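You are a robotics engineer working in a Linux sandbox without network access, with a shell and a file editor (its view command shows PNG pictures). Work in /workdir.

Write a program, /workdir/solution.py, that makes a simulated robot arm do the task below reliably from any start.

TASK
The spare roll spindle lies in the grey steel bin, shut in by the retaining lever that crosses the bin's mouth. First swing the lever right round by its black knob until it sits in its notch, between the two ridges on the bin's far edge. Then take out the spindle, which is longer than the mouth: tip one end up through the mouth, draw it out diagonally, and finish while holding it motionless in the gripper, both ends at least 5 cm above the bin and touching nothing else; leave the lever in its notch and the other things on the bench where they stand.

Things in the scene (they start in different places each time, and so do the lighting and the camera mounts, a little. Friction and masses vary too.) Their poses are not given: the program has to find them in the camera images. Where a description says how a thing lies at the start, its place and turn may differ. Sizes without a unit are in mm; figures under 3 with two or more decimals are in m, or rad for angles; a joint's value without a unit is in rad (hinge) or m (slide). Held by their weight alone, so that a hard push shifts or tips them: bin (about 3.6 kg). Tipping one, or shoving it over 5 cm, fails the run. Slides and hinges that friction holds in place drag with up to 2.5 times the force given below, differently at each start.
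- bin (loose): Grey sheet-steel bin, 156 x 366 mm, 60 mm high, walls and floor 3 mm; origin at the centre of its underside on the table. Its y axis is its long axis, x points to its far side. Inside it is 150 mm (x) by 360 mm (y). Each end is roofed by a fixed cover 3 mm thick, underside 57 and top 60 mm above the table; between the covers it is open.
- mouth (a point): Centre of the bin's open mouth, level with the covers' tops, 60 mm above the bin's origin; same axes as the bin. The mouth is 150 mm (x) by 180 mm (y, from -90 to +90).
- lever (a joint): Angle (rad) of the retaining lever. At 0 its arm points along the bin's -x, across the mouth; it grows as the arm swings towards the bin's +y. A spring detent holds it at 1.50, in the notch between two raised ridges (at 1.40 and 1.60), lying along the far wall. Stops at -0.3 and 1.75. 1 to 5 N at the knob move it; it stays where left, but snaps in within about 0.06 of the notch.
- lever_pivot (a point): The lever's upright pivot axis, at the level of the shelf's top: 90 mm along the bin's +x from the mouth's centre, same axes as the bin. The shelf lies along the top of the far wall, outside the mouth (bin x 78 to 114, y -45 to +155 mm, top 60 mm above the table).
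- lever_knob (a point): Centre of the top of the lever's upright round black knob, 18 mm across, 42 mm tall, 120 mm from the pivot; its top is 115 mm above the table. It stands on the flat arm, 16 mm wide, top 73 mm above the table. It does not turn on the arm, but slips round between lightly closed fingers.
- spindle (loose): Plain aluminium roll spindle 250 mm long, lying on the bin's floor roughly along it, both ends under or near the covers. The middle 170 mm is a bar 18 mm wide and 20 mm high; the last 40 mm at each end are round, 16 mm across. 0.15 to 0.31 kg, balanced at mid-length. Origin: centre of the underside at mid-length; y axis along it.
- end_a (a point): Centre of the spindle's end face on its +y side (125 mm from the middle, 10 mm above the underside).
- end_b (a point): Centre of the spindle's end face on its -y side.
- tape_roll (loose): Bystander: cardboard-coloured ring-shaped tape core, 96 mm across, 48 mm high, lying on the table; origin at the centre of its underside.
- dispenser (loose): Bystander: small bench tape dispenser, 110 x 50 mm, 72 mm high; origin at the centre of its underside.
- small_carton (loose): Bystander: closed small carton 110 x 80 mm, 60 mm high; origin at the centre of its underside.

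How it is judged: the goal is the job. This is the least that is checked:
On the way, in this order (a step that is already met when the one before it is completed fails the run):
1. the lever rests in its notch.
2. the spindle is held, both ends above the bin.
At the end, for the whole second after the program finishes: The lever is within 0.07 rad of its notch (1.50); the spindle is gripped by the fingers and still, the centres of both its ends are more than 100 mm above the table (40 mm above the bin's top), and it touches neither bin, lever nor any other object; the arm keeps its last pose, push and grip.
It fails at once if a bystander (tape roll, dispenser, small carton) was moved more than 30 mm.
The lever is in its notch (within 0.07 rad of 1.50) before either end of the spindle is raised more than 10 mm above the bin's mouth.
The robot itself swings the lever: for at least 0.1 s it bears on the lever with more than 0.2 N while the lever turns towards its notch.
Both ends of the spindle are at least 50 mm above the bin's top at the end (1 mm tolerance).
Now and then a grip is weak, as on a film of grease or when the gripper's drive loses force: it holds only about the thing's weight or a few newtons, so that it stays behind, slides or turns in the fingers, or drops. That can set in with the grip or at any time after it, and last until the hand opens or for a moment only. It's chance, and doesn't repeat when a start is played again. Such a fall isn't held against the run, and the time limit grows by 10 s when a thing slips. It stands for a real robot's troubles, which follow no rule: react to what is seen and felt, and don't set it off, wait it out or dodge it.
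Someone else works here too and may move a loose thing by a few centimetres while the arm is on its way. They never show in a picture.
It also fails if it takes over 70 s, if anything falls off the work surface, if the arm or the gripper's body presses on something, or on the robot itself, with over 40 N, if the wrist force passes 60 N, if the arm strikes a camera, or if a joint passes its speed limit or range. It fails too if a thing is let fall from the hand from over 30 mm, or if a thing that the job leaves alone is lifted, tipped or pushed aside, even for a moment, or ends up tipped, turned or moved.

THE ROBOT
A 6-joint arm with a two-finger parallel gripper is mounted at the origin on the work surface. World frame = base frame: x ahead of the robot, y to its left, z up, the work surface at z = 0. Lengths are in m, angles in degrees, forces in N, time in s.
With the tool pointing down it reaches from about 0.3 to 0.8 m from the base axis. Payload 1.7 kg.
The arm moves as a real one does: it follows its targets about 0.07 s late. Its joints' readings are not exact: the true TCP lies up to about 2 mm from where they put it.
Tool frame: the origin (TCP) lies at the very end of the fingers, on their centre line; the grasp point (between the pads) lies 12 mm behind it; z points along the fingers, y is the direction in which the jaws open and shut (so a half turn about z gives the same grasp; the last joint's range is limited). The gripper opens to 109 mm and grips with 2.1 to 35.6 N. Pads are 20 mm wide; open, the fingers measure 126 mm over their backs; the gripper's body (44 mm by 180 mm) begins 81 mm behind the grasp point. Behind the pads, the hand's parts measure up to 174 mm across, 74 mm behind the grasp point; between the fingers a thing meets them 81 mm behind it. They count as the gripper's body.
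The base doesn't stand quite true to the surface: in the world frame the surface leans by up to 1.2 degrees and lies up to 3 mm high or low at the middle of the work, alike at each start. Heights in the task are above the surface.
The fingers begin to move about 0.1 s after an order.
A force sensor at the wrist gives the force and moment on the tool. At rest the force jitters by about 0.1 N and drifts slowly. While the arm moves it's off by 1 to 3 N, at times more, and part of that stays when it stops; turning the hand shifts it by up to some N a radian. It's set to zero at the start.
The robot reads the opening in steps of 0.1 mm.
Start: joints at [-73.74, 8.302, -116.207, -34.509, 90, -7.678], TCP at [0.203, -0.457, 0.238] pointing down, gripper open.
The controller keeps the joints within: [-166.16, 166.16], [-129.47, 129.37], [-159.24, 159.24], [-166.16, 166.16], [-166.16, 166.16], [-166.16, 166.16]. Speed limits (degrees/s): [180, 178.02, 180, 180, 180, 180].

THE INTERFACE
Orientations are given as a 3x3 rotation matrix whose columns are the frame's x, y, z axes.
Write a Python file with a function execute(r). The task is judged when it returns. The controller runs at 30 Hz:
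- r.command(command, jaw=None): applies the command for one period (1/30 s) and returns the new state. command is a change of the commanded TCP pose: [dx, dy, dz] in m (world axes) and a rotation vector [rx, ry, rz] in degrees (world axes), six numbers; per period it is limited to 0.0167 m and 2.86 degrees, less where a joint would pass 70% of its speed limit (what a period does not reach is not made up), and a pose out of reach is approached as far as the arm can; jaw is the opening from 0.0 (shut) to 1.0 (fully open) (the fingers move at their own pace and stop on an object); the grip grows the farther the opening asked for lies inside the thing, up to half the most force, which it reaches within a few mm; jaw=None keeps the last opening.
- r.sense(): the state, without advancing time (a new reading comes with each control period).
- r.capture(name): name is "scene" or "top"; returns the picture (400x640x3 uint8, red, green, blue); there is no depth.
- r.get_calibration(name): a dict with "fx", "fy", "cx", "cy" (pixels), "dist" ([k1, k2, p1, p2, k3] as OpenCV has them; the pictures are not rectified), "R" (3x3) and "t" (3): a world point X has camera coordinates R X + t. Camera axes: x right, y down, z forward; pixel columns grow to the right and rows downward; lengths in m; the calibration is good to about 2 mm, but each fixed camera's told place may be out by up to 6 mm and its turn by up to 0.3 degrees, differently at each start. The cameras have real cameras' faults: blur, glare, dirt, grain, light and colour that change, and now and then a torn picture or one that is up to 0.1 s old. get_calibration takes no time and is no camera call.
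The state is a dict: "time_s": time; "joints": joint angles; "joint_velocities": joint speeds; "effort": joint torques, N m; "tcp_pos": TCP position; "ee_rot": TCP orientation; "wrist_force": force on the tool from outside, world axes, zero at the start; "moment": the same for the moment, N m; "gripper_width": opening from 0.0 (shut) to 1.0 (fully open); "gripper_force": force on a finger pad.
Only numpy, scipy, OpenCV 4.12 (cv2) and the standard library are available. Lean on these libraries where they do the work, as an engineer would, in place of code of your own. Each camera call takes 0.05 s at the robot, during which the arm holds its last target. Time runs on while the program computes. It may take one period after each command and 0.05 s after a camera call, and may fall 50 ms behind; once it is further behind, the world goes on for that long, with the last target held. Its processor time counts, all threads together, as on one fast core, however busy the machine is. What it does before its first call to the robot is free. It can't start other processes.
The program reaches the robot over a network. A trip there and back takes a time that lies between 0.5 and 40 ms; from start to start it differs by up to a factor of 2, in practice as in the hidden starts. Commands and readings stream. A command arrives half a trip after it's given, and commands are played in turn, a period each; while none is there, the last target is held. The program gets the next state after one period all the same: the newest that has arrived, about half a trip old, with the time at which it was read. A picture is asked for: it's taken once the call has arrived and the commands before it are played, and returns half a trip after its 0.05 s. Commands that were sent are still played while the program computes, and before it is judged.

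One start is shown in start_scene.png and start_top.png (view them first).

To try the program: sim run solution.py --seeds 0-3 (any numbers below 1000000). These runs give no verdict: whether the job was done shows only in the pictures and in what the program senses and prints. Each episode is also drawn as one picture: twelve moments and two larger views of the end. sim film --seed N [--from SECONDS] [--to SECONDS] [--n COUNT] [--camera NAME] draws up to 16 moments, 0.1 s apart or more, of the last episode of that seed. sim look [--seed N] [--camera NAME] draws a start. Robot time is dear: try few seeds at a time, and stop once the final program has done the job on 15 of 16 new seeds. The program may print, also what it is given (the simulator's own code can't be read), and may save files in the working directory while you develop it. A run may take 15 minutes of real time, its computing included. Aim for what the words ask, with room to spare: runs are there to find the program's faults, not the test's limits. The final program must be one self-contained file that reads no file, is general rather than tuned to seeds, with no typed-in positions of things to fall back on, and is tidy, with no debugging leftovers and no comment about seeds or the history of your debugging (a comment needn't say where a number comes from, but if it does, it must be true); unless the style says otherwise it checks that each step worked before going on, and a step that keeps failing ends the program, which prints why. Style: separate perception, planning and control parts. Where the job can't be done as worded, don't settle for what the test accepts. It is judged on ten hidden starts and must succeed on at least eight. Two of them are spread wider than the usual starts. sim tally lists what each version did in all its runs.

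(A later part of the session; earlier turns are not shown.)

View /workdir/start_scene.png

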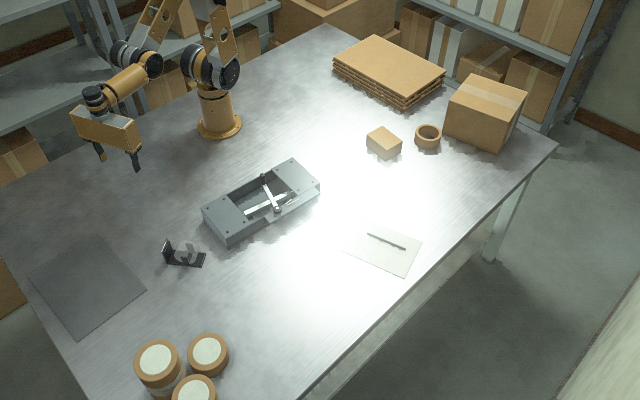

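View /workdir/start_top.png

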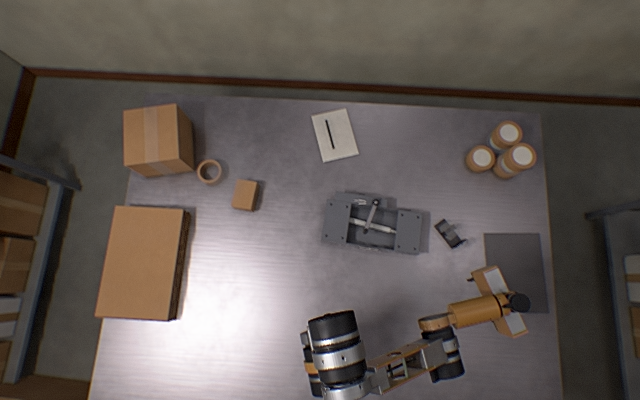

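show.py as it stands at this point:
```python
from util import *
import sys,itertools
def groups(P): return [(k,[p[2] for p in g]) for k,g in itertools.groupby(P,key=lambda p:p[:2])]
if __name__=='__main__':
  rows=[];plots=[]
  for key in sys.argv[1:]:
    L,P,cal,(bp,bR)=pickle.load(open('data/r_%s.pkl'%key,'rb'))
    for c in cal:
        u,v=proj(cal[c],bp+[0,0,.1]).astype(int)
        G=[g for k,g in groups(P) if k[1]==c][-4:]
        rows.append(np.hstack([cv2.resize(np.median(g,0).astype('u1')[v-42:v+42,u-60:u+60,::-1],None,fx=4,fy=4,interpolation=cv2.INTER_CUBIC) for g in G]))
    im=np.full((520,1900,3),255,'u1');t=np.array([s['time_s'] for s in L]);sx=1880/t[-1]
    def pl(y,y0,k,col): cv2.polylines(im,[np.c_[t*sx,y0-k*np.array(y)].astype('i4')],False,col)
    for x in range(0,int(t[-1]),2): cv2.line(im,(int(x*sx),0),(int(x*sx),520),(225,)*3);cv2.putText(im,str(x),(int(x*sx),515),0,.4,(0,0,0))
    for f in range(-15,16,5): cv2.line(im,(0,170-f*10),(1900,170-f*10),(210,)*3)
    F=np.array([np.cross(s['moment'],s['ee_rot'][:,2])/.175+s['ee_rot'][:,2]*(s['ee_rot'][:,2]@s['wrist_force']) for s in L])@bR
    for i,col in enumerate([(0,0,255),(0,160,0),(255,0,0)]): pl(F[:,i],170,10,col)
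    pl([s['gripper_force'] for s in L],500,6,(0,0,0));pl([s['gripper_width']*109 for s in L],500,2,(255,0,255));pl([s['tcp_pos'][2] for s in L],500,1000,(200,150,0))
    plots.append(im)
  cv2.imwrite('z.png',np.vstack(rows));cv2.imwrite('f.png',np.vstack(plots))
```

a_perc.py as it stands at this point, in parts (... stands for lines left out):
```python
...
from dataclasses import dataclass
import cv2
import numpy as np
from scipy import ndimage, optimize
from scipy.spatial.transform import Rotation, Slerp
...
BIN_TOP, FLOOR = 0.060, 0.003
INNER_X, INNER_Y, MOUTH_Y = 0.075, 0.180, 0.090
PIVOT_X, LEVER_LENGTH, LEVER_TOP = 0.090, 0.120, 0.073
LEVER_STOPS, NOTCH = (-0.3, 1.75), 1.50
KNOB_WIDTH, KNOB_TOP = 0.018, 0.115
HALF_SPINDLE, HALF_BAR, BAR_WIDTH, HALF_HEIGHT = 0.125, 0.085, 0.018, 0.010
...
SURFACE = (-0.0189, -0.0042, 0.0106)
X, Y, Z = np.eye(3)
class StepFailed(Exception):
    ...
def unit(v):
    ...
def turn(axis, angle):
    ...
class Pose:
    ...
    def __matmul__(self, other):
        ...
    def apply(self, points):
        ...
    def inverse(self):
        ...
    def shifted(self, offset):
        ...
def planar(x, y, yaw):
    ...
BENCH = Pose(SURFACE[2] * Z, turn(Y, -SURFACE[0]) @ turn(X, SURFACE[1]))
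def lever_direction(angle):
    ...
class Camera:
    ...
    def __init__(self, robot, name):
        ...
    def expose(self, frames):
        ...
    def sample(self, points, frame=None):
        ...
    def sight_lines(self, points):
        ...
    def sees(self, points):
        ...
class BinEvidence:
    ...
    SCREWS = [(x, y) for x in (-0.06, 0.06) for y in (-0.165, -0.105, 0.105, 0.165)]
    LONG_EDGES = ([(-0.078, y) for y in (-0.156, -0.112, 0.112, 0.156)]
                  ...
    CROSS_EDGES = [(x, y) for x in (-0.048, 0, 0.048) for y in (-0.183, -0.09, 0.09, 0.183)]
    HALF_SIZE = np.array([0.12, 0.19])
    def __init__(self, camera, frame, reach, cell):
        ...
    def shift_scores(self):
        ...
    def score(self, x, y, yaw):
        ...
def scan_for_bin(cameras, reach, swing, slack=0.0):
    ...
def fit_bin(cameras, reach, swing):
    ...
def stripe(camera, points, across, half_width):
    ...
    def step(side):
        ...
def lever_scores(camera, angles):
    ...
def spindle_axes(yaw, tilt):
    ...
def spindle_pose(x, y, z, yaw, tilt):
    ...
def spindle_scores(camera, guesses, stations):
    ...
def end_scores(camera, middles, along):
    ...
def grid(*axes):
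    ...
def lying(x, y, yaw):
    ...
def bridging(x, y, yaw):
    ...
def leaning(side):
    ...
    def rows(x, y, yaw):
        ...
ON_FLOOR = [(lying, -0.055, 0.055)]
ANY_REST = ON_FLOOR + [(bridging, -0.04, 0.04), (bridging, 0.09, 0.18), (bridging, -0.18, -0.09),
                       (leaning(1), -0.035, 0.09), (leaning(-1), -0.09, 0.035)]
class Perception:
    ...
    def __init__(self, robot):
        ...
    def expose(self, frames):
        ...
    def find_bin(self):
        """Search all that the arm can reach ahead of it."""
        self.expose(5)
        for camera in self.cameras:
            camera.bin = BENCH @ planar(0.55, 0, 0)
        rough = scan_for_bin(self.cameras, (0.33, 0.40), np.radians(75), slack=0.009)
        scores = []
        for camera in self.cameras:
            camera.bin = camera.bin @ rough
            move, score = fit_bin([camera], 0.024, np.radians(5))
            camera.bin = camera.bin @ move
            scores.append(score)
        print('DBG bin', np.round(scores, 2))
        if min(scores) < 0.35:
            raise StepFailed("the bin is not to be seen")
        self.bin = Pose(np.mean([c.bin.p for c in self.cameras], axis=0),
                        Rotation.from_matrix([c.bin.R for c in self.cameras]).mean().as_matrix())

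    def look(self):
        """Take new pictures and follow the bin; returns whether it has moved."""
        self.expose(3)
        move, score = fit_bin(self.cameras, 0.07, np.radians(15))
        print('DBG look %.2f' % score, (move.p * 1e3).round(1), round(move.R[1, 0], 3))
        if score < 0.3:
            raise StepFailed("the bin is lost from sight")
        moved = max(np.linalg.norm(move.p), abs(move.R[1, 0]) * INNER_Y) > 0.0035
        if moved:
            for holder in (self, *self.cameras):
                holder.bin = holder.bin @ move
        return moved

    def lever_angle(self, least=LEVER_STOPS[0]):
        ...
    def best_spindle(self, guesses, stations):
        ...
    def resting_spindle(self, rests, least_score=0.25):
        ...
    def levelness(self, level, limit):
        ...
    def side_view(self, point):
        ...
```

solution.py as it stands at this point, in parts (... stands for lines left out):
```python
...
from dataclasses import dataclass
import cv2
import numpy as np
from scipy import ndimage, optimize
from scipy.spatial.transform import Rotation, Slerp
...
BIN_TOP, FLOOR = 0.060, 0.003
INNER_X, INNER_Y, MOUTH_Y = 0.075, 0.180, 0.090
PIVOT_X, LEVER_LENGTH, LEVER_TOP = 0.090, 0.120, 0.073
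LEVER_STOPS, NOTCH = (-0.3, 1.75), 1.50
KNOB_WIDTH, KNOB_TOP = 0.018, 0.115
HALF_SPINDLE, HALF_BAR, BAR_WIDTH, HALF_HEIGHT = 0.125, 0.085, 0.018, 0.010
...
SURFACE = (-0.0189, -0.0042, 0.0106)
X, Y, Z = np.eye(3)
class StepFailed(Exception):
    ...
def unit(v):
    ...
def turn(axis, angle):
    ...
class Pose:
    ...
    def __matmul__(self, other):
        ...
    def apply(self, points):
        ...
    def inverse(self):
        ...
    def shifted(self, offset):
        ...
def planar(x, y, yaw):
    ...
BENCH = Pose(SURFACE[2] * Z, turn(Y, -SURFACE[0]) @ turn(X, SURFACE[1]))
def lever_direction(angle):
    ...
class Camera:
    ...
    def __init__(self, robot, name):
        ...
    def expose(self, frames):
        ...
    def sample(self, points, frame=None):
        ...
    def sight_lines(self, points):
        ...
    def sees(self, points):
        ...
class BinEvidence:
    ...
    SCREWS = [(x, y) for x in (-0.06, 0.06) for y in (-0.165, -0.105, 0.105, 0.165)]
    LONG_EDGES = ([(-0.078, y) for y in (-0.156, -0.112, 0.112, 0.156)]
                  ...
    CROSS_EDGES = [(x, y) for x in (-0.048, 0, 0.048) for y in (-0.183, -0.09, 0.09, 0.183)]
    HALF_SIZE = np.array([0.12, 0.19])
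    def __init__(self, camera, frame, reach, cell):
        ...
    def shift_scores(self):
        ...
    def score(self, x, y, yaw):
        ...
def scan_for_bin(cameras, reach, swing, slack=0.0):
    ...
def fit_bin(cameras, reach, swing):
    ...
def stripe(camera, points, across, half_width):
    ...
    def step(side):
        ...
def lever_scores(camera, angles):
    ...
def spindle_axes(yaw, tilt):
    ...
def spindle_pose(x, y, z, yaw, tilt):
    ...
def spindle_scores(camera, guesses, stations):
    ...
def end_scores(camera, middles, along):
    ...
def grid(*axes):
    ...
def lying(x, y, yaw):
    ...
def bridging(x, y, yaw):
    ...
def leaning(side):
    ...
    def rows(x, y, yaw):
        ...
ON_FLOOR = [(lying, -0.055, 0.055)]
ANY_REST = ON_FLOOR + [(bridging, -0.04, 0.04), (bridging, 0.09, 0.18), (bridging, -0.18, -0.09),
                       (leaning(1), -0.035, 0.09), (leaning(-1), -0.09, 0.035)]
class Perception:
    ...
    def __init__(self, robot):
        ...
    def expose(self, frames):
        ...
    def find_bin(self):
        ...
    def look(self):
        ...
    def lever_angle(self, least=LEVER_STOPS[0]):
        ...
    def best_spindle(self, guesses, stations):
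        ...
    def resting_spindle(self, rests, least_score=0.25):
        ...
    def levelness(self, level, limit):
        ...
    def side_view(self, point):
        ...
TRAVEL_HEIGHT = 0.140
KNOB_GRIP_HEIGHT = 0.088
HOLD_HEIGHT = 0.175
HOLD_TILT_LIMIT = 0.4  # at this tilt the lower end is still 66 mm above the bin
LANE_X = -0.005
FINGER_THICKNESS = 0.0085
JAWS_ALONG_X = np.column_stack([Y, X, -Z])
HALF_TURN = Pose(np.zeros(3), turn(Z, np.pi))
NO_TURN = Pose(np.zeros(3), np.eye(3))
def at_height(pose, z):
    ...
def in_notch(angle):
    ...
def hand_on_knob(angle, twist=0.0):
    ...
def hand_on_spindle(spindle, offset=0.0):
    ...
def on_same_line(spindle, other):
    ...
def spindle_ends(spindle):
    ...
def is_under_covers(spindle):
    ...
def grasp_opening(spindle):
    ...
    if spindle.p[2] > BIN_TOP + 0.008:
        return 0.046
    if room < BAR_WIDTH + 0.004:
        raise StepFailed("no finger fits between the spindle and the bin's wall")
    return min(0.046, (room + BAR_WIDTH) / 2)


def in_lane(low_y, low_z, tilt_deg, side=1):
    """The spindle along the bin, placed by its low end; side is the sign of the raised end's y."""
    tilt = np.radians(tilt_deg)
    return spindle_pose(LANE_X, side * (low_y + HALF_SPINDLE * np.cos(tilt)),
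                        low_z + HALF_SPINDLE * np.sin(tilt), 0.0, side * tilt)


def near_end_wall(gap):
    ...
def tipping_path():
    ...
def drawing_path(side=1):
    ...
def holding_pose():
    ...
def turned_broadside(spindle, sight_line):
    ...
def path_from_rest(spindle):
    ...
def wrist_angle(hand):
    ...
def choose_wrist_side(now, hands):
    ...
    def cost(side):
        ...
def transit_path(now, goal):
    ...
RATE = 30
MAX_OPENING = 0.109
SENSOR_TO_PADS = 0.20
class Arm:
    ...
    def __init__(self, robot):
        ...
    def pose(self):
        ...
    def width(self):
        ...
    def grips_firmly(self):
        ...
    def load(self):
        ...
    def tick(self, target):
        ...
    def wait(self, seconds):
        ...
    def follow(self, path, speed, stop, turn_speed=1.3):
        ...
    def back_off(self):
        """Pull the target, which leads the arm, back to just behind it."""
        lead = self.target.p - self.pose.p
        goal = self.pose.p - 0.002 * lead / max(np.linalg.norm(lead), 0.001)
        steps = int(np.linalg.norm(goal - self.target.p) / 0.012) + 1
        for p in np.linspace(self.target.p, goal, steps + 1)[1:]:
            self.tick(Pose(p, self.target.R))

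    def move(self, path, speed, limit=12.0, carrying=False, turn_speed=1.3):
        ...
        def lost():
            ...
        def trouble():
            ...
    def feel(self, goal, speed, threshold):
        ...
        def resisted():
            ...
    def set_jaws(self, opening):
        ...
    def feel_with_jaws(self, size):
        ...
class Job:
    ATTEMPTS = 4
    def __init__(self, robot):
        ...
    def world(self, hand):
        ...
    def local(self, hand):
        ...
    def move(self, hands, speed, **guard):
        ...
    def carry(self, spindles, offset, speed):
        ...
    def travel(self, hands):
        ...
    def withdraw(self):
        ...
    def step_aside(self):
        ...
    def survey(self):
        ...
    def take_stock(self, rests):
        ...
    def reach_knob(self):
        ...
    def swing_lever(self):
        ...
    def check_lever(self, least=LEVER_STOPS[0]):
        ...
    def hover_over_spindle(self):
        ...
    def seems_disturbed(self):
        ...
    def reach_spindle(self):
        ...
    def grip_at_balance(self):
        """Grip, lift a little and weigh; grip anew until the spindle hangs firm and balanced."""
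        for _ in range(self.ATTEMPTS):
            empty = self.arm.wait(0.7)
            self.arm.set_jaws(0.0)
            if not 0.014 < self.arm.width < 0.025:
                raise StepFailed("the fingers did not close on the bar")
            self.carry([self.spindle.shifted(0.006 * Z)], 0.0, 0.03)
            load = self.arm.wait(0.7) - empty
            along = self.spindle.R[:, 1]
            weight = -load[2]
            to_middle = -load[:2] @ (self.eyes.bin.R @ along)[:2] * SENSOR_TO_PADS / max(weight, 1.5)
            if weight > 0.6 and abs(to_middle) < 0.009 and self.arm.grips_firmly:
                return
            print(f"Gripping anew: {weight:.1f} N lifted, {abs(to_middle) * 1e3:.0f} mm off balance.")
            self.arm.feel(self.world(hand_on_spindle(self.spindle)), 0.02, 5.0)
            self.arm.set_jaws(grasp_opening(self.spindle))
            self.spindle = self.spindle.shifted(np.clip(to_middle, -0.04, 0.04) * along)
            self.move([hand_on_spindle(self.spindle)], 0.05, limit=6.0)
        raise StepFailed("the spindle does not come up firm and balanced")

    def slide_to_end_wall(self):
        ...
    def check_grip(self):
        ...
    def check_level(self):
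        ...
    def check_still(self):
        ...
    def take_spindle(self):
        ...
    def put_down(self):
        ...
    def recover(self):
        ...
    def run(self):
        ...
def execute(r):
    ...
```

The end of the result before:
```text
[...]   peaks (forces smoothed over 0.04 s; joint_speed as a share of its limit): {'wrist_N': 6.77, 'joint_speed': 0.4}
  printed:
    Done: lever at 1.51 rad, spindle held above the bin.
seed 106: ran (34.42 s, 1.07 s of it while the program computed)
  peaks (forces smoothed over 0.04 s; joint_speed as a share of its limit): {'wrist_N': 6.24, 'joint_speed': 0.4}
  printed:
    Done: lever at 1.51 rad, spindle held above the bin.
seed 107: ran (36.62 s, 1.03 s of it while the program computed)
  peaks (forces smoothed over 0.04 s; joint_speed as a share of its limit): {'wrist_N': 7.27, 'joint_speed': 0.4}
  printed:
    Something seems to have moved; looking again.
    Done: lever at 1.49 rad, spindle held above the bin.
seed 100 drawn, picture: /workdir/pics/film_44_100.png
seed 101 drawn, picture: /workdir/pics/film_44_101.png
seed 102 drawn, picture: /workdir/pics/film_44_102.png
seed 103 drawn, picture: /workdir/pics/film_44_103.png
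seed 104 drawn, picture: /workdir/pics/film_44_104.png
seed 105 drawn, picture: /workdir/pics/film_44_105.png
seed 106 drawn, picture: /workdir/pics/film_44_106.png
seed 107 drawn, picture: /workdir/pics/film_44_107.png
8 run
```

```bash
cd /workdir; sim film --seed 101 --from 26.5 --to 49 --n 16 --camera scene; sim film --seed 107 --from 0 --to 24 --n 6 --camera top
```

View /workdir/pics/film_44_101.png

```text
picture: /workdir/pics/part_0_101.png
picture: /workdir/pics/part_1_107.png
```

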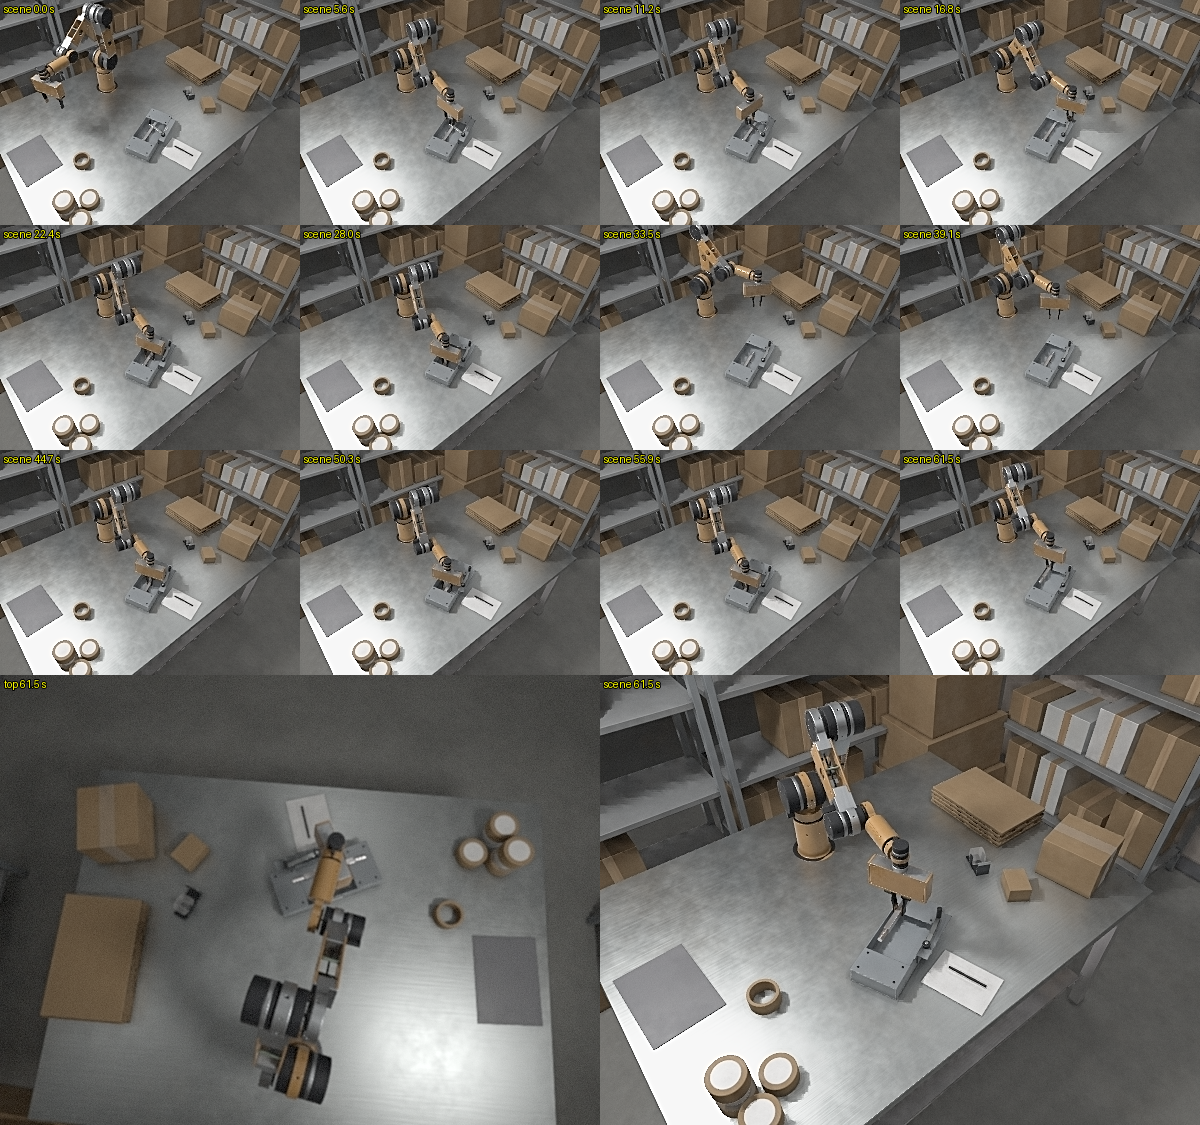

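```bash
cd /workdir; sim run dev.py --seeds 101 | tee o.txt; python3 show.py $(grep key o.txt | awk '{print $2}')
```

View /workdir/f.png

View /workdir/pics/part_0_101.png

```text
seed 101: ran (33.96 s, 1.1 s of it while the program computed)
  peaks (forces smoothed over 0.04 s; joint_speed as a share of its limit): {'wrist_N': 7.28, 'joint_speed': 0.4}
  printed:
    key 09244
    DBG bin [0.92 0.91]
    DBG spindle [0.9] [-0.011  0.02   0.013 -0.025  0.   ]
    DBG lever 0.346 1.27 second 0.41
    DBG look 0.80 [0.5 0.8 0. ] -0.005
    DBG knob [-0.8 -0.1  0. ]
    DBG knob [-0.1  0.8 -0. ]
    DBG look 0.84 [1.8 0.3 0. ] -0.011
    DBG lever 1.502 1.57 second 0.37
    DBG look 0.82 [1.8 0.3 0. ] -0.011
    DBG spindle [0.53] [-0.013 -0.027  0.013 -0.05   0.   ]
    DBG grip 0.0180 17.7 weight 1.81 middle -5.2
    DBG offset -1.4
    DBG held tilt -0.06 level 0.54 askew 0.13
    DBG lever 1.502 1.30 second -0.04
    Done: lever at 1.50 rad, spindle held above the bin.
seed 101 drawn, picture: /workdir/pics/film_45_101.png
1 run
```

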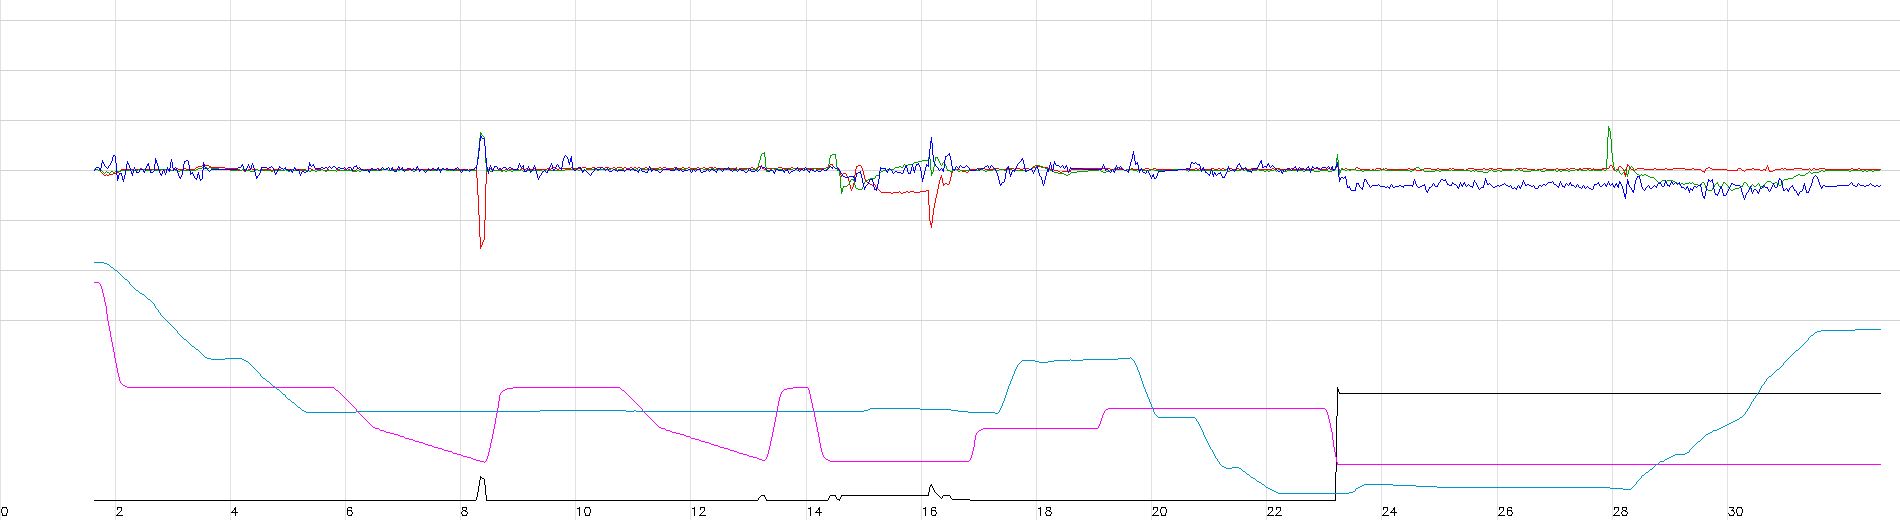

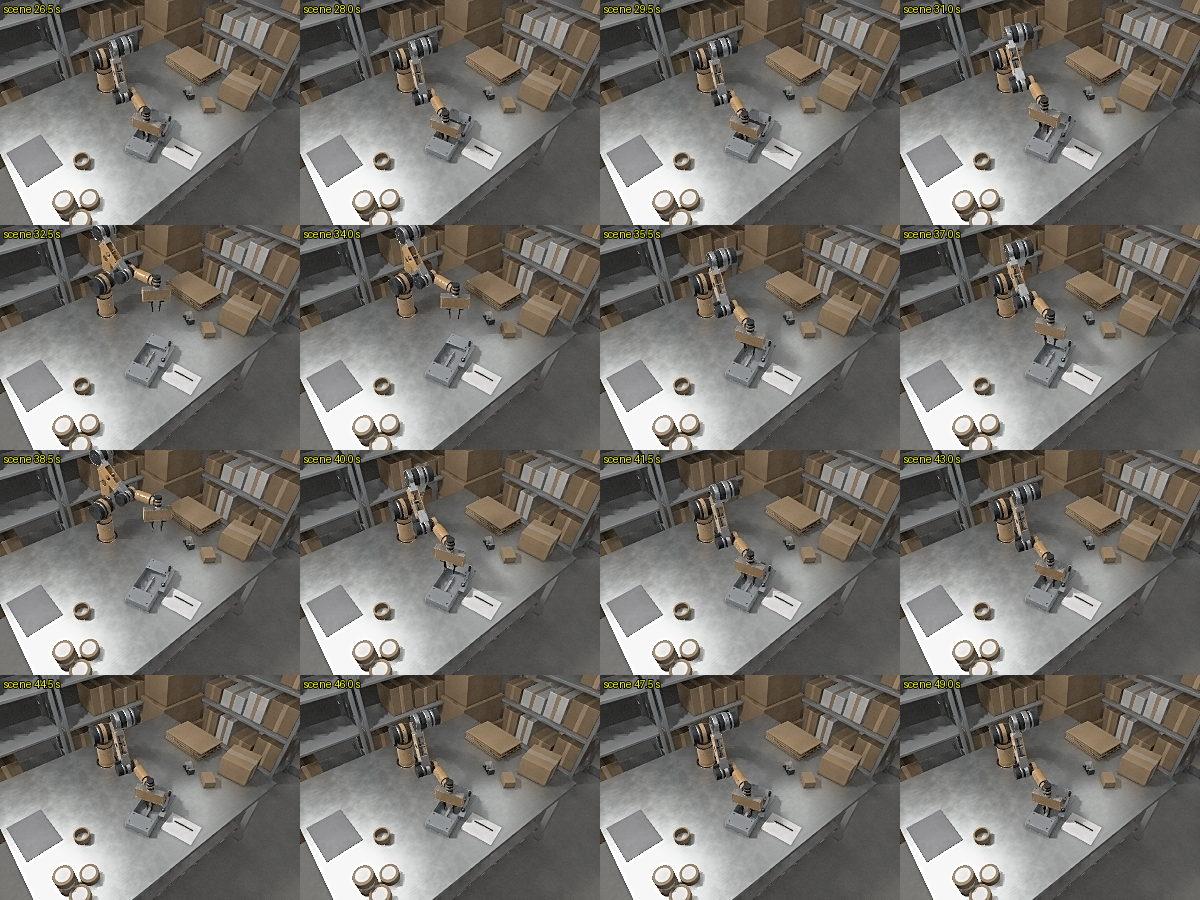

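```bash
cd /workdir; python3 - <<'E'
def rep(s,a,b):
    assert s.count(a)==1,a
    return s.replace(a,b)
s=open('b_rest.py').read()
s=rep(s,"""            self.tick(Pose(p, self.target.R))
""","""            self.tick(Pose(p, self.target.R))
        self.wait(0.3)
""")
s=rep(s,"back to just behind it.","back to just behind it; let the force fade.")
s=rep(s,"def in_lane(",'''def clear_of_end_walls(spindle):
    """Where to weigh the spindle, since an end that touches a wall would spoil the reading."""
    if is_under_covers(spindle) and abs(spindle.p[1]) > 0.025:
        return spindle.shifted(-0.008 * np.sign(spindle.p[1]) * Y)
    return spindle


def in_lane(''')
s=rep(s,"            self.carry([self.spindle.shifted(0.006","            self.spindle = clear_of_end_walls(self.spindle)\n            self.carry([self.spindle.shifted(0.006")
open('b_rest.py','w').write(s)
E
cat a_perc.py b_rest.py c_dev.py > dev.py; cat a_perc.py b_rest.py | grep -v "print('DBG" > solution.py; sim run solution.py --seeds 200-207
```

```bash
cd /workdir; sed -n '/^class Perception/,$p' solution.py; grep -nE "DBG|seed|pickle|open\(" solution.py; awk 'length>101{print NR}' solution.py
```

```text
seed 200: ran (34.42 s, 1.14 s of it while the program computed)
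  peaks (forces smoothed over 0.04 s; joint_speed as a share of its limit): {'wrist_N': 7.24, 'joint_speed': 0.4}
  printed:
    Done: lever at 1.49 rad, spindle held above the bin.
seed 201: ran (32.97 s, 1.18 s of it while the program computed)
  peaks (forces smoothed over 0.04 s; joint_speed as a share of its limit): {'wrist_N': 8.22, 'joint_speed': 0.4}
  printed:
    Done: lever at 1.49 rad, spindle held above the bin.
seed 202: ran (32.78 s, 1.12 s of it while the program computed)
  peaks (forces smoothed over 0.04 s; joint_speed as a share of its limit): {'wrist_N': 6.84, 'joint_speed': 0.4}
  printed:
    Done: lever at 1.49 rad, spindle held above the bin.
seed 203: ran (33.55 s, 1.19 s of it while the program computed)
  peaks (forces smoothed over 0.04 s; joint_speed as a share of its limit): {'wrist_N': 9.55, 'joint_speed': 0.4}
  printed:
    Done: lever at 1.49 rad, spindle held above the bin.
seed 204: ran (36.52 s, 1.15 s of it while the program computed)
  peaks (forces smoothed over 0.04 s; joint_speed as a share of its limit): {'wrist_N': 7.96, 'joint_speed': 0.4}
  printed:
    Gripping anew: 2.8 N lifted, 9 mm off balance.
    Done: lever at 1.49 rad, spindle held above the bin.
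seed 205: ran (41.14 s, 1.14 s of it while the program computed)
  peaks (forces smoothed over 0.04 s; joint_speed as a share of its limit): {'wrist_N': 6.28, 'joint_speed': 0.4}
  printed:
    Gripping anew: 1.9 N lifted, 9 mm off balance.
    Gripping anew: 2.2 N lifted, 33 mm off balance.
    Done: lever at 1.50 rad, spindle held above the bin.
seed 206: ran (38.05 s, 1.08 s of it while the program computed)
  peaks (forces smoothed over 0.04 s; joint_speed as a share of its limit): {'wrist_N': 6.13, 'joint_speed': 0.4}
  printed:
    Gripping anew: 1.9 N lifted, 32 mm off balance.
    Done: lever at 1.49 rad, spindle held above the bin.
seed 207: ran (33.97 s, 1.05 s of it while the program computed)
  peaks (forces smoothed over 0.04 s; joint_speed as a share of its limit): {'wrist_N': 6.98, 'joint_speed': 0.4}
  printed:
    Done: lever at 1.49 rad, spindle held above the bin.
seed 200 drawn, picture: /workdir/pics/film_53_200.png
seed 201 drawn, picture: /workdir/pics/film_53_201.png
seed 202 drawn, picture: /workdir/pics/film_53_202.png
seed 203 drawn, picture: /workdir/pics/film_53_203.png
seed 204 drawn, picture: /workdir/pics/film_53_204.png
seed 205 drawn, picture: /workdir/pics/film_53_205.png
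seed 206 drawn, picture: /workdir/pics/film_53_206.png
seed 207 drawn, picture: /workdir/pics/film_53_207.png
8 run
```

```text
class Perception:
    """Keeps the bin's pose in the robot's frame and measures lever and spindle in the bin's."""

    def __init__(self, robot):
        self.cameras = [Camera(robot, name) for name in ("top", "scene")]
        self.bin = None

    def expose(self, frames):
        for camera in self.cameras:
            camera.expose(frames)

    def find_bin(self):
        """Search all that the arm can reach ahead of it."""
        self.expose(5)
        for camera in self.cameras:
            camera.bin = BENCH @ planar(0.55, 0, 0)
        rough = scan_for_bin(self.cameras, (0.33, 0.40), np.radians(75), slack=0.009)
        scores = []
        for camera in self.cameras:
            camera.bin = camera.bin @ rough
            move, score = fit_bin([camera], 0.024, np.radians(5))
            camera.bin = camera.bin @ move
            scores.append(score)
        if min(scores) < 0.35:
            raise StepFailed("the bin is not to be seen")
        self.bin = Pose(np.mean([c.bin.p for c in self.cameras], axis=0),
                        Rotation.from_matrix([c.bin.R for c in self.cameras]).mean().as_matrix())

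    def look(self):
        """Take new pictures and follow the bin; returns whether it has moved."""
        self.expose(3)
        move, score = fit_bin(self.cameras, 0.07, np.radians(15))
        if score < 0.3:
            raise StepFailed("the bin is lost from sight")
        moved = max(np.linalg.norm(move.p), abs(move.R[1, 0]) * INNER_Y) > 0.0035
        if moved:
            for holder in (self, *self.cameras):
                holder.bin = holder.bin @ move
        return moved

    def lever_angle(self, least=LEVER_STOPS[0]):
        angles = np.arange(least - 0.05, LEVER_STOPS[1] + 0.05, 0.004)
        scores = np.mean([lever_scores(c, angles) for c in self.cameras], axis=0)
        scores = ndimage.gaussian_filter1d(scores, 4)
        if scores.max() < 0.5:
            raise StepFailed("the lever is not to be seen")
        return angles[scores.argmax()]

    def best_spindle(self, guesses, stations):
        scores = np.mean([spindle_scores(c, guesses, stations) for c in self.cameras], axis=0)
        return scores.max(), guesses[scores.argmax()]

    def resting_spindle(self, rests, least_score=0.25):
        """The pose that fits best among these ways of resting, found coarse to fine."""
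        fits = []
        for rest, y_min, y_max in rests:
            coarse = grid(np.arange(-0.066, 0.067, 0.004), np.arange(y_min + 0.01, y_max, 0.03),
                          np.arange(-0.52, 0.53, 0.04))
            _, (x, y, _, yaw, _) = self.best_spindle(rest(*coarse), 14)
            dx, ys, yaws = grid(np.linspace(-0.004, 0.004, 7), np.arange(y_min, y_max, 0.0025),
                                yaw + np.linspace(-0.045, 0.045, 7))
            fits.append(self.best_spindle(rest(x + dx - (ys - y) * np.tan(yaws), ys, yaws), 34))
        score, best = max(fits, key=lambda fit: fit[0])
        if score < least_score:
            raise StepFailed("the spindle is not to be seen in or on the bin")
        return spindle_pose(*best)

    def levelness(self, level, limit):
        """By how much a tilt within the limit fits better than one beyond it, or than clutter.

        Nearly upright poses are not tried, because the fingers themselves would match them.
        """
        self.expose(3)
        dx, slid, tilt = grid(np.linspace(-0.004, 0.004, 5), np.linspace(-0.01, 0.01, 3),
                              np.arange(-1.05, 1.06, 0.03))
        across, along, _ = spindle_axes(np.zeros_like(tilt), tilt)
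        middles = level.apply(across * dx[:, None] + along * slid[:, None])
        scores = np.mean([end_scores(c, middles, along @ level.R.T) for c in self.cameras], axis=0)
        askew = abs(tilt) > limit
        return scores[~askew].max() - max(scores[askew].max(), 0.15)

    def side_view(self, point):
        """The most slanting of the lines of sight from a point to a camera."""
        return min((c.sight_lines(point) for c in self.cameras), key=lambda line: line[2])


# ------------------------------------------------------------------ planning
# All poses here are in the bin's frame.

TRAVEL_HEIGHT = 0.140
KNOB_GRIP_HEIGHT = 0.088
HOLD_HEIGHT = 0.175
HOLD_TILT_LIMIT = 0.4  # at this tilt the lower end is still 66 mm above the bin
LANE_X = -0.005
FINGER_THICKNESS = 0.0085
JAWS_ALONG_X = np.column_stack([Y, X, -Z])
HALF_TURN = Pose(np.zeros(3), turn(Z, np.pi))
NO_TURN = Pose(np.zeros(3), np.eye(3))


def at_height(pose, z):
    return pose.shifted((z - pose.p[2]) * Z)


def in_notch(angle):
    return abs(angle - NOTCH) < 0.05


def hand_on_knob(angle, twist=0.0):
    """The hand round the knob, its jaws closing along the knob's path unless twisted."""
    knob = PIVOT_X * X + LEVER_LENGTH * lever_direction(angle) + KNOB_GRIP_HEIGHT * Z
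    return Pose(knob, turn(Z, np.pi / 2 - angle - twist) @ JAWS_ALONG_X)


def hand_on_spindle(spindle, offset=0.0):
    """The hand across the bar, this far from its middle, the fingertips above its underside."""
    return spindle @ Pose(np.array([0, offset, 0.004 - HALF_HEIGHT]), JAWS_ALONG_X)


def on_same_line(spindle, other):
    difference = other.inverse() @ spindle
    return abs(difference.p[0]) < 0.005 and abs(difference.R[1, 0]) < 0.07


def spindle_ends(spindle):
    return spindle.apply(np.array([-Y, Y]) * HALF_SPINDLE)


def is_under_covers(spindle):
    return spindle_ends(spindle)[:, 2].max() < BIN_TOP - HALF_HEIGHT


def grasp_opening(spindle):
    """A roomy opening that keeps the fingers' backs off the bin's walls."""
    room = 2 * (INNER_X - abs(spindle.p[0]) - FINGER_THICKNESS)
    if spindle.p[2] > BIN_TOP + 0.008:
        return 0.046
    if room < BAR_WIDTH + 0.004:
        raise StepFailed("no finger fits between the spindle and the bin's wall")
    return min(0.046, (room + BAR_WIDTH) / 2)


def clear_of_end_walls(spindle):
    """Where to weigh the spindle, since an end that touches a wall would spoil the reading."""
    if is_under_covers(spindle) and abs(spindle.p[1]) > 0.025:
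        return spindle.shifted(-0.008 * np.sign(spindle.p[1]) * Y)
    return spindle


def in_lane(low_y, low_z, tilt_deg, side=1):
    """The spindle along the bin, placed by its low end; side is the sign of the raised end's y."""
    tilt = np.radians(tilt_deg)
    return spindle_pose(LANE_X, side * (low_y + HALF_SPINDLE * np.cos(tilt)),
                        low_z + HALF_SPINDLE * np.sin(tilt), 0.0, side * tilt)


def near_end_wall(gap):
    return in_lane(gap - INNER_Y, FLOOR + HALF_HEIGHT + 0.005, 0)


def tipping_path():
    """One end stays deep under its cover while the other rises through the mouth."""
    return [near_end_wall(0.007), in_lane(-0.172, 0.018, 12), in_lane(-0.160, 0.018, 16)]


def drawing_path(side=1):
    """Diagonally out between the covers' edges, then level above the mouth."""
    return [in_lane(-0.130, 0.021, 22, side), in_lane(-0.070, 0.035, 25, side),
            in_lane(-0.062, 0.080, 22, side), holding_pose()]


def holding_pose():
    return spindle_pose(LANE_X, 0.0, HOLD_HEIGHT, 0.0, 0.0)


def turned_broadside(spindle, sight_line):
    """Turned to show more of its side, but not so far that it would miss the covers in a fall."""
    return min((spindle @ planar(0, 0, yaw) for yaw in (-0.5, 0.5)),
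               key=lambda pose: abs(pose.R[:, 1] @ sight_line))


def path_from_rest(spindle):
    """The way out for a spindle that already has one end or both above the covers."""
    lifted = spindle.shifted(0.006 * Z)
    low = min(spindle_ends(spindle), key=lambda end: end[2])
    if low[2] > BIN_TOP:
        return [at_height(spindle, HOLD_HEIGHT), holding_pose()]
    side = np.sign(spindle.R[2, 1])
    *draw, hold = drawing_path(side)
    ahead = [pose for pose in draw[:-1] if side * pose.p[1] > side * spindle.p[1]]
    return [lifted, *ahead, draw[-1], hold]


def wrist_angle(hand):
    """Roughly the last joint's angle for a hand pose in the world frame."""
    angle = np.arctan2(hand.p[1], hand.p[0]) - np.arctan2(hand.R[1, 0], hand.R[0, 0])
    return (angle + np.pi) % (2 * np.pi) - np.pi


def choose_wrist_side(now, hands):
    """Of the two equal grasps, the nearer one that keeps the last joint well in its range."""
    def cost(side):
        angles = np.array([wrist_angle(hand @ side) for hand in hands])
        excess = max(abs(angles).max() - np.radians(140), 0)
        return np.ptp(angles) > np.pi, excess, abs(angles[0] - wrist_angle(now))
    return min((NO_TURN, HALF_TURN), key=cost)


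def transit_path(now, goal):
    """A straight move in the world frame whose turn does not cross the last joint's limit."""
    middle = Pose((now.p + goal.p) / 2, goal.R)
    twist = wrist_angle(middle) - (wrist_angle(now) + wrist_angle(goal)) / 2
    return [Pose(middle.p, turn(Z, twist) @ goal.R), goal]


# ------------------------------------------------------------------- control

RATE = 30
MAX_OPENING = 0.109
SENSOR_TO_PADS = 0.20


class Arm:
    """Moves in the world frame, the jaws, and the sense of touch."""

    def __init__(self, robot):
        self.robot = robot
        self.state = robot.sense()
        self.target = self.pose
        self.opening = MAX_OPENING

    @property
    def pose(self):
        return Pose(np.array(self.state["tcp_pos"]), np.array(self.state["ee_rot"]))

    @property
    def width(self):
        return self.state["gripper_width"] * MAX_OPENING

    @property
    def grips_firmly(self):
        return self.width > BAR_WIDTH / 2 and self.state["gripper_force"] > 9.0

    @property
    def load(self):
        """Force on the fingers; its sideways part is read from the moment, which is quieter."""
        axis = self.pose.R[:, 2]
        return (np.cross(self.state["moment"], axis) / SENSOR_TO_PADS
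                + axis * (axis @ self.state["wrist_force"]))

    def tick(self, target):
        spin = Rotation.from_matrix(target.R @ self.target.R.T).as_rotvec(degrees=True)
        self.state = self.robot.command(np.r_[target.p - self.target.p, spin],
                                        self.opening / MAX_OPENING)
        self.target = target

    def wait(self, seconds):
        """Hold still; returns the mean load over the later half of the time."""
        loads = []
        for _ in range(round(seconds * RATE)):
            self.tick(self.target)
            loads.append(self.load)
        return np.mean(loads[len(loads) // 2:], axis=0)

    def follow(self, path, speed, stop, turn_speed=1.3):
        """Pass through the poses; returns False, backed off, as soon as stop() is true."""
        path = [self.target, *path]
        points = np.array([pose.p for pose in path])
        turns = Rotation.from_matrix([pose.R for pose in path])
        spans = np.maximum(np.linalg.norm(np.diff(points, axis=0), axis=1) / speed,
                           (turns[1:] * turns[:-1].inv()).magnitude() / turn_speed)
        knots = np.r_[0, np.cumsum(spans + 1e-6)]
        ramp = np.hanning(round(7 + 25 * speed))
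        pace = np.convolve(np.ones(int(knots[-1] * RATE) + 1), ramp[1:-1])
        times = np.minimum(np.cumsum(pace) / pace.sum(), 1) * knots[-1]
        places = np.column_stack([np.interp(times, knots, axis) for axis in points.T])
        for p, R in zip(places, Slerp(knots, turns)(times).as_matrix()):
            self.tick(Pose(p, R))
            if stop():
                self.back_off()
                return False
        return True

    def back_off(self):
        """Pull the target, which leads the arm, back to just behind it; let the force fade."""
        lead = self.target.p - self.pose.p
        goal = self.pose.p - 0.002 * lead / max(np.linalg.norm(lead), 0.001)
        steps = int(np.linalg.norm(goal - self.target.p) / 0.012) + 1
        for p in np.linspace(self.target.p, goal, steps + 1)[1:]:
            self.tick(Pose(p, self.target.R))
        self.wait(0.3)

    def move(self, path, speed, limit=12.0, carrying=False, turn_speed=1.3):
        """A move that must meet no more than the limit in force and must not lose its load."""
        rest = self.load

        def lost():
            return carrying and self.width < BAR_WIDTH / 2

        def trouble():
            return lost() or np.linalg.norm(self.load - rest) > limit

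        if not self.follow(path, speed, trouble, turn_speed):
            raise StepFailed("the spindle slipped out" if lost() else "the hand met an obstacle")

    def feel(self, goal, speed, threshold):
        """Creep towards the goal; returns the hand's pose where it met resistance, or None."""
        rest = self.wait(0.3)
        heading = unit(goal.p - self.target.p)
        poses = []

        def resisted():
            poses.append(self.pose)
            return (rest - self.load) @ heading > threshold

        return None if self.follow([goal], speed, resisted) else poses[-1]

    def set_jaws(self, opening):
        """Order an opening and wait until the fingers have stopped."""
        self.opening = opening
        self.wait(0.2)
        for _ in range(15):
            before = self.width
            self.wait(0.07)
            if abs(self.width - before) < 0.0008:
                break

    def feel_with_jaws(self, size):
        """Close until one finger touches; returns the thing's offset from the hand along the jaws."""
        wide, axis = self.opening, self.pose.R[:, 1]
        rest = self.wait(0.4)
        while self.opening > size - 0.004:
            self.opening -= 0.001 if self.opening > size + 0.018 else 0.0003
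            self.tick(self.target)
            push = (self.load - rest) @ axis
            if abs(push) > 0.5 or self.state["gripper_force"] > 0.5:
                offset = np.sign(push) * max(self.width - size, 0) / 2
                place = self.pose.p + offset * axis
                self.set_jaws(wide)
                return axis * (axis @ (place - self.target.p))
        raise StepFailed("the fingers closed on nothing")


# ------------------------------------------------------------------- the job

class Job:
    ATTEMPTS = 4

    def __init__(self, robot):
        self.arm = Arm(robot)
        self.eyes = Perception(robot)
        self.wrist_side = NO_TURN
        self.lever = None
        self.spindle = None
        self.was_raised = False

    def world(self, hand):
        return self.eyes.bin @ hand @ self.wrist_side

    def local(self, hand):
        return self.eyes.bin.inverse() @ hand @ self.wrist_side

    def move(self, hands, speed, **guard):
        self.arm.move([self.world(hand) for hand in hands], speed, **guard)

    def carry(self, spindles, offset, speed):
        self.move([hand_on_spindle(spindle, offset) for spindle in spindles], speed,
                  limit=8.0, carrying=True, turn_speed=0.5)

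    def travel(self, hands):
        """Go above the first of these poses, with the wrist turned to suit them all."""
        self.wrist_side = choose_wrist_side(self.arm.target, [self.eyes.bin @ h for h in hands])
        goal = self.world(at_height(hands[0], TRAVEL_HEIGHT))
        self.arm.move(transit_path(self.arm.target, goal), 0.35, limit=20.0)

    def withdraw(self):
        """Open the jaws a little and rise clear of bin and knob."""
        self.arm.set_jaws(max(self.arm.width, 0.036))
        hand = self.local(self.arm.target)
        if hand.p[2] < TRAVEL_HEIGHT:
            self.move([at_height(hand, TRAVEL_HEIGHT)], 0.15, limit=30.0)

    def step_aside(self):
        """Swing round the base until both cameras have the whole bin in view."""
        here, bin_place = self.arm.target.p, self.eyes.bin.p
        swing = np.arctan2(bin_place[1], bin_place[0]) - np.arctan2(here[1], here[0]) + 0.55
        aside = at_height(planar(0, 0, swing) @ self.arm.target, TRAVEL_HEIGHT + 0.06)
        aside.p[:2] = 0.42 * unit(aside.p[:2])
        self.arm.move([aside], 0.35, limit=20.0)

    def survey(self):
        self.eyes.find_bin()
        self.spindle = self.eyes.resting_spindle(ON_FLOOR)
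        self.lever = self.eyes.lever_angle()

    def take_stock(self, rests):
        """Clear the view and measure everything anew."""
        self.withdraw()
        self.step_aside()
        self.eyes.look()
        self.lever = self.eyes.lever_angle()
        self.spindle = self.eyes.resting_spindle(rests)

    def reach_knob(self):
        """Put the jaws round the knob and correct the bin's place by feeling it both ways."""
        crosswise = np.pi / 2 if self.lever < NOTCH / 2 else -np.pi / 2
        self.arm.opening = 0.056
        for _ in range(self.ATTEMPTS):
            self.travel([hand_on_knob(self.lever, crosswise), hand_on_knob(self.lever),
                         hand_on_knob(NOTCH)])
            if not self.eyes.look():
                break
            print("The bin has moved; following it.")
        for twist in (crosswise, 0.0):
            self.move([hand_on_knob(self.lever, twist)], 0.05, limit=6.0)
            error = self.arm.feel_with_jaws(KNOB_WIDTH)
            self.eyes.bin = self.eyes.bin.shifted(error)

    def swing_lever(self):
        if in_notch(self.lever):
            return
        self.reach_knob()
        self.move([hand_on_knob(self.lever)], 0.05)
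        self.arm.set_jaws(KNOB_WIDTH + 0.001)
        arc = [hand_on_knob(angle) for angle in np.linspace(self.lever, NOTCH + 0.005, 30)]
        self.move(arc, 0.08, limit=22.0)
        self.arm.wait(0.3)
        self.withdraw()
        self.travel([hand_on_spindle(holding_pose())])
        self.eyes.look()
        self.check_lever()

    def check_lever(self, least=LEVER_STOPS[0]):
        self.lever = self.eyes.lever_angle(least)
        if not in_notch(self.lever):
            raise StepFailed(f"the lever stands at {self.lever:.2f} rad, not in its notch")

    def hover_over_spindle(self):
        hand = hand_on_spindle(self.spindle)
        self.arm.opening = grasp_opening(self.spindle)
        self.travel([hand, hand_on_spindle(holding_pose())])
        self.move([hand.shifted(0.075 * Z)], 0.15)

    def seems_disturbed(self):
        return self.eyes.look() or not on_same_line(
            self.eyes.resting_spindle(ON_FLOOR, least_score=0.0), self.spindle)

    def reach_spindle(self):
        """Put the jaws round the spindle, making sure on the way that it has not been moved."""
        self.hover_over_spindle()
        if is_under_covers(self.spindle) and self.seems_disturbed():
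            print("Something seems to have moved; looking again.")
            self.take_stock(ON_FLOOR)
            self.check_lever()
            self.hover_over_spindle()
        hand = hand_on_spindle(self.spindle)
        self.move([hand.shifted(0.026 * Z)], 0.1, limit=6.0)
        self.move([hand], 0.035, limit=5.0)

    def grip_at_balance(self):
        """Grip, lift a little and weigh; grip anew until the spindle hangs firm and balanced."""
        for _ in range(self.ATTEMPTS):
            empty = self.arm.wait(0.7)
            self.arm.set_jaws(0.0)
            if not 0.014 < self.arm.width < 0.025:
                raise StepFailed("the fingers did not close on the bar")
            self.spindle = clear_of_end_walls(self.spindle)
            self.carry([self.spindle.shifted(0.006 * Z)], 0.0, 0.03)
            load = self.arm.wait(0.7) - empty
            along = self.spindle.R[:, 1]
            weight = -load[2]
            to_middle = -load[:2] @ (self.eyes.bin.R @ along)[:2] * SENSOR_TO_PADS / max(weight, 1.5)
            if weight > 0.6 and abs(to_middle) < 0.009 and self.arm.grips_firmly:
                return
            print(f"Gripping anew: {weight:.1f} N lifted, {abs(to_middle) * 1e3:.0f} mm off balance.")
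            self.arm.feel(self.world(hand_on_spindle(self.spindle)), 0.02, 5.0)
            self.arm.set_jaws(grasp_opening(self.spindle))
            self.spindle = self.spindle.shifted(np.clip(to_middle, -0.04, 0.04) * along)
            self.move([hand_on_spindle(self.spindle)], 0.05, limit=6.0)
        raise StepFailed("the spindle does not come up firm and balanced")

    def slide_to_end_wall(self):
        """Slide the spindle under a cover until it touches; returns the grip's offset on it."""
        self.carry([near_end_wall(0.016)], 0.0, 0.05)
        touch = self.arm.feel(self.world(hand_on_spindle(near_end_wall(-0.019))), 0.010, 1.2)
        if touch is None:
            raise StepFailed("the spindle did not reach the bin's end wall")
        offset = self.local(touch).p[1] - near_end_wall(0.0).p[1]
        return offset

    def check_grip(self):
        if not self.arm.grips_firmly:
            raise StepFailed("the grip has given way")

    def check_level(self):
        """Look at the held spindle, and once more from its side if its tilt does not show."""
        held = holding_pose()
        self.arm.wait(0.15)
        if self.eyes.levelness(held, HOLD_TILT_LIMIT) > 0.08:
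            return
        held = turned_broadside(held, self.eyes.side_view(held.p))
        self.carry([held], 0.0, 0.05)
        self.arm.wait(0.15)
        if self.eyes.levelness(held, HOLD_TILT_LIMIT) < -0.04:
            raise StepFailed("the spindle is not level in the fingers")

    def check_still(self):
        change = self.arm.wait(0.3) - self.arm.wait(0.3)
        self.check_grip()
        if np.linalg.norm(change) > 1.0:
            raise StepFailed("the spindle is moving in the fingers")

    def take_spindle(self):
        self.reach_spindle()
        self.grip_at_balance()
        if is_under_covers(self.spindle):
            offset = self.slide_to_end_wall()
            self.was_raised = True
            self.carry(tipping_path(), offset, 0.05)
            self.check_grip()
            self.carry(drawing_path(), offset, 0.09)
        else:
            self.carry(path_from_rest(self.spindle), 0.0, 0.07)
        self.check_level()
        self.check_lever(least=NOTCH - 0.5)
        self.check_still()

    def put_down(self):
        """Lower the spindle until the bin carries it, so that opening the jaws drops nothing."""
        hand = self.local(self.arm.target)
        x, y = hand.p[0], np.clip(hand.p[1], -0.06, 0.06)
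        on_floor = spindle_pose(x, y, FLOOR + HALF_HEIGHT, 0.0, 0.0)
        self.arm.feel(self.world(hand_on_spindle(on_floor)), 0.03, 7.0)

    def recover(self):
        if self.arm.opening == 0.0 and self.arm.width > BAR_WIDTH / 2:
            self.put_down()
        self.take_stock(ANY_REST if self.was_raised else ON_FLOOR)

    def run(self):
        for attempt in range(self.ATTEMPTS):
            try:
                if self.lever is None:
                    self.survey()
                else:
                    self.recover()
                self.swing_lever()
                self.take_spindle()
                print(f"Done: lever at {self.lever:.2f} rad, spindle held above the bin.")
                return
            except StepFailed as trouble:
                print(f"Attempt {attempt + 1} failed at {self.arm.state['time_s']:.1f} s: {trouble}.")
        print("Giving up: the job is not done.")


def execute(r):
    Job(r).run()
600
746
823
```

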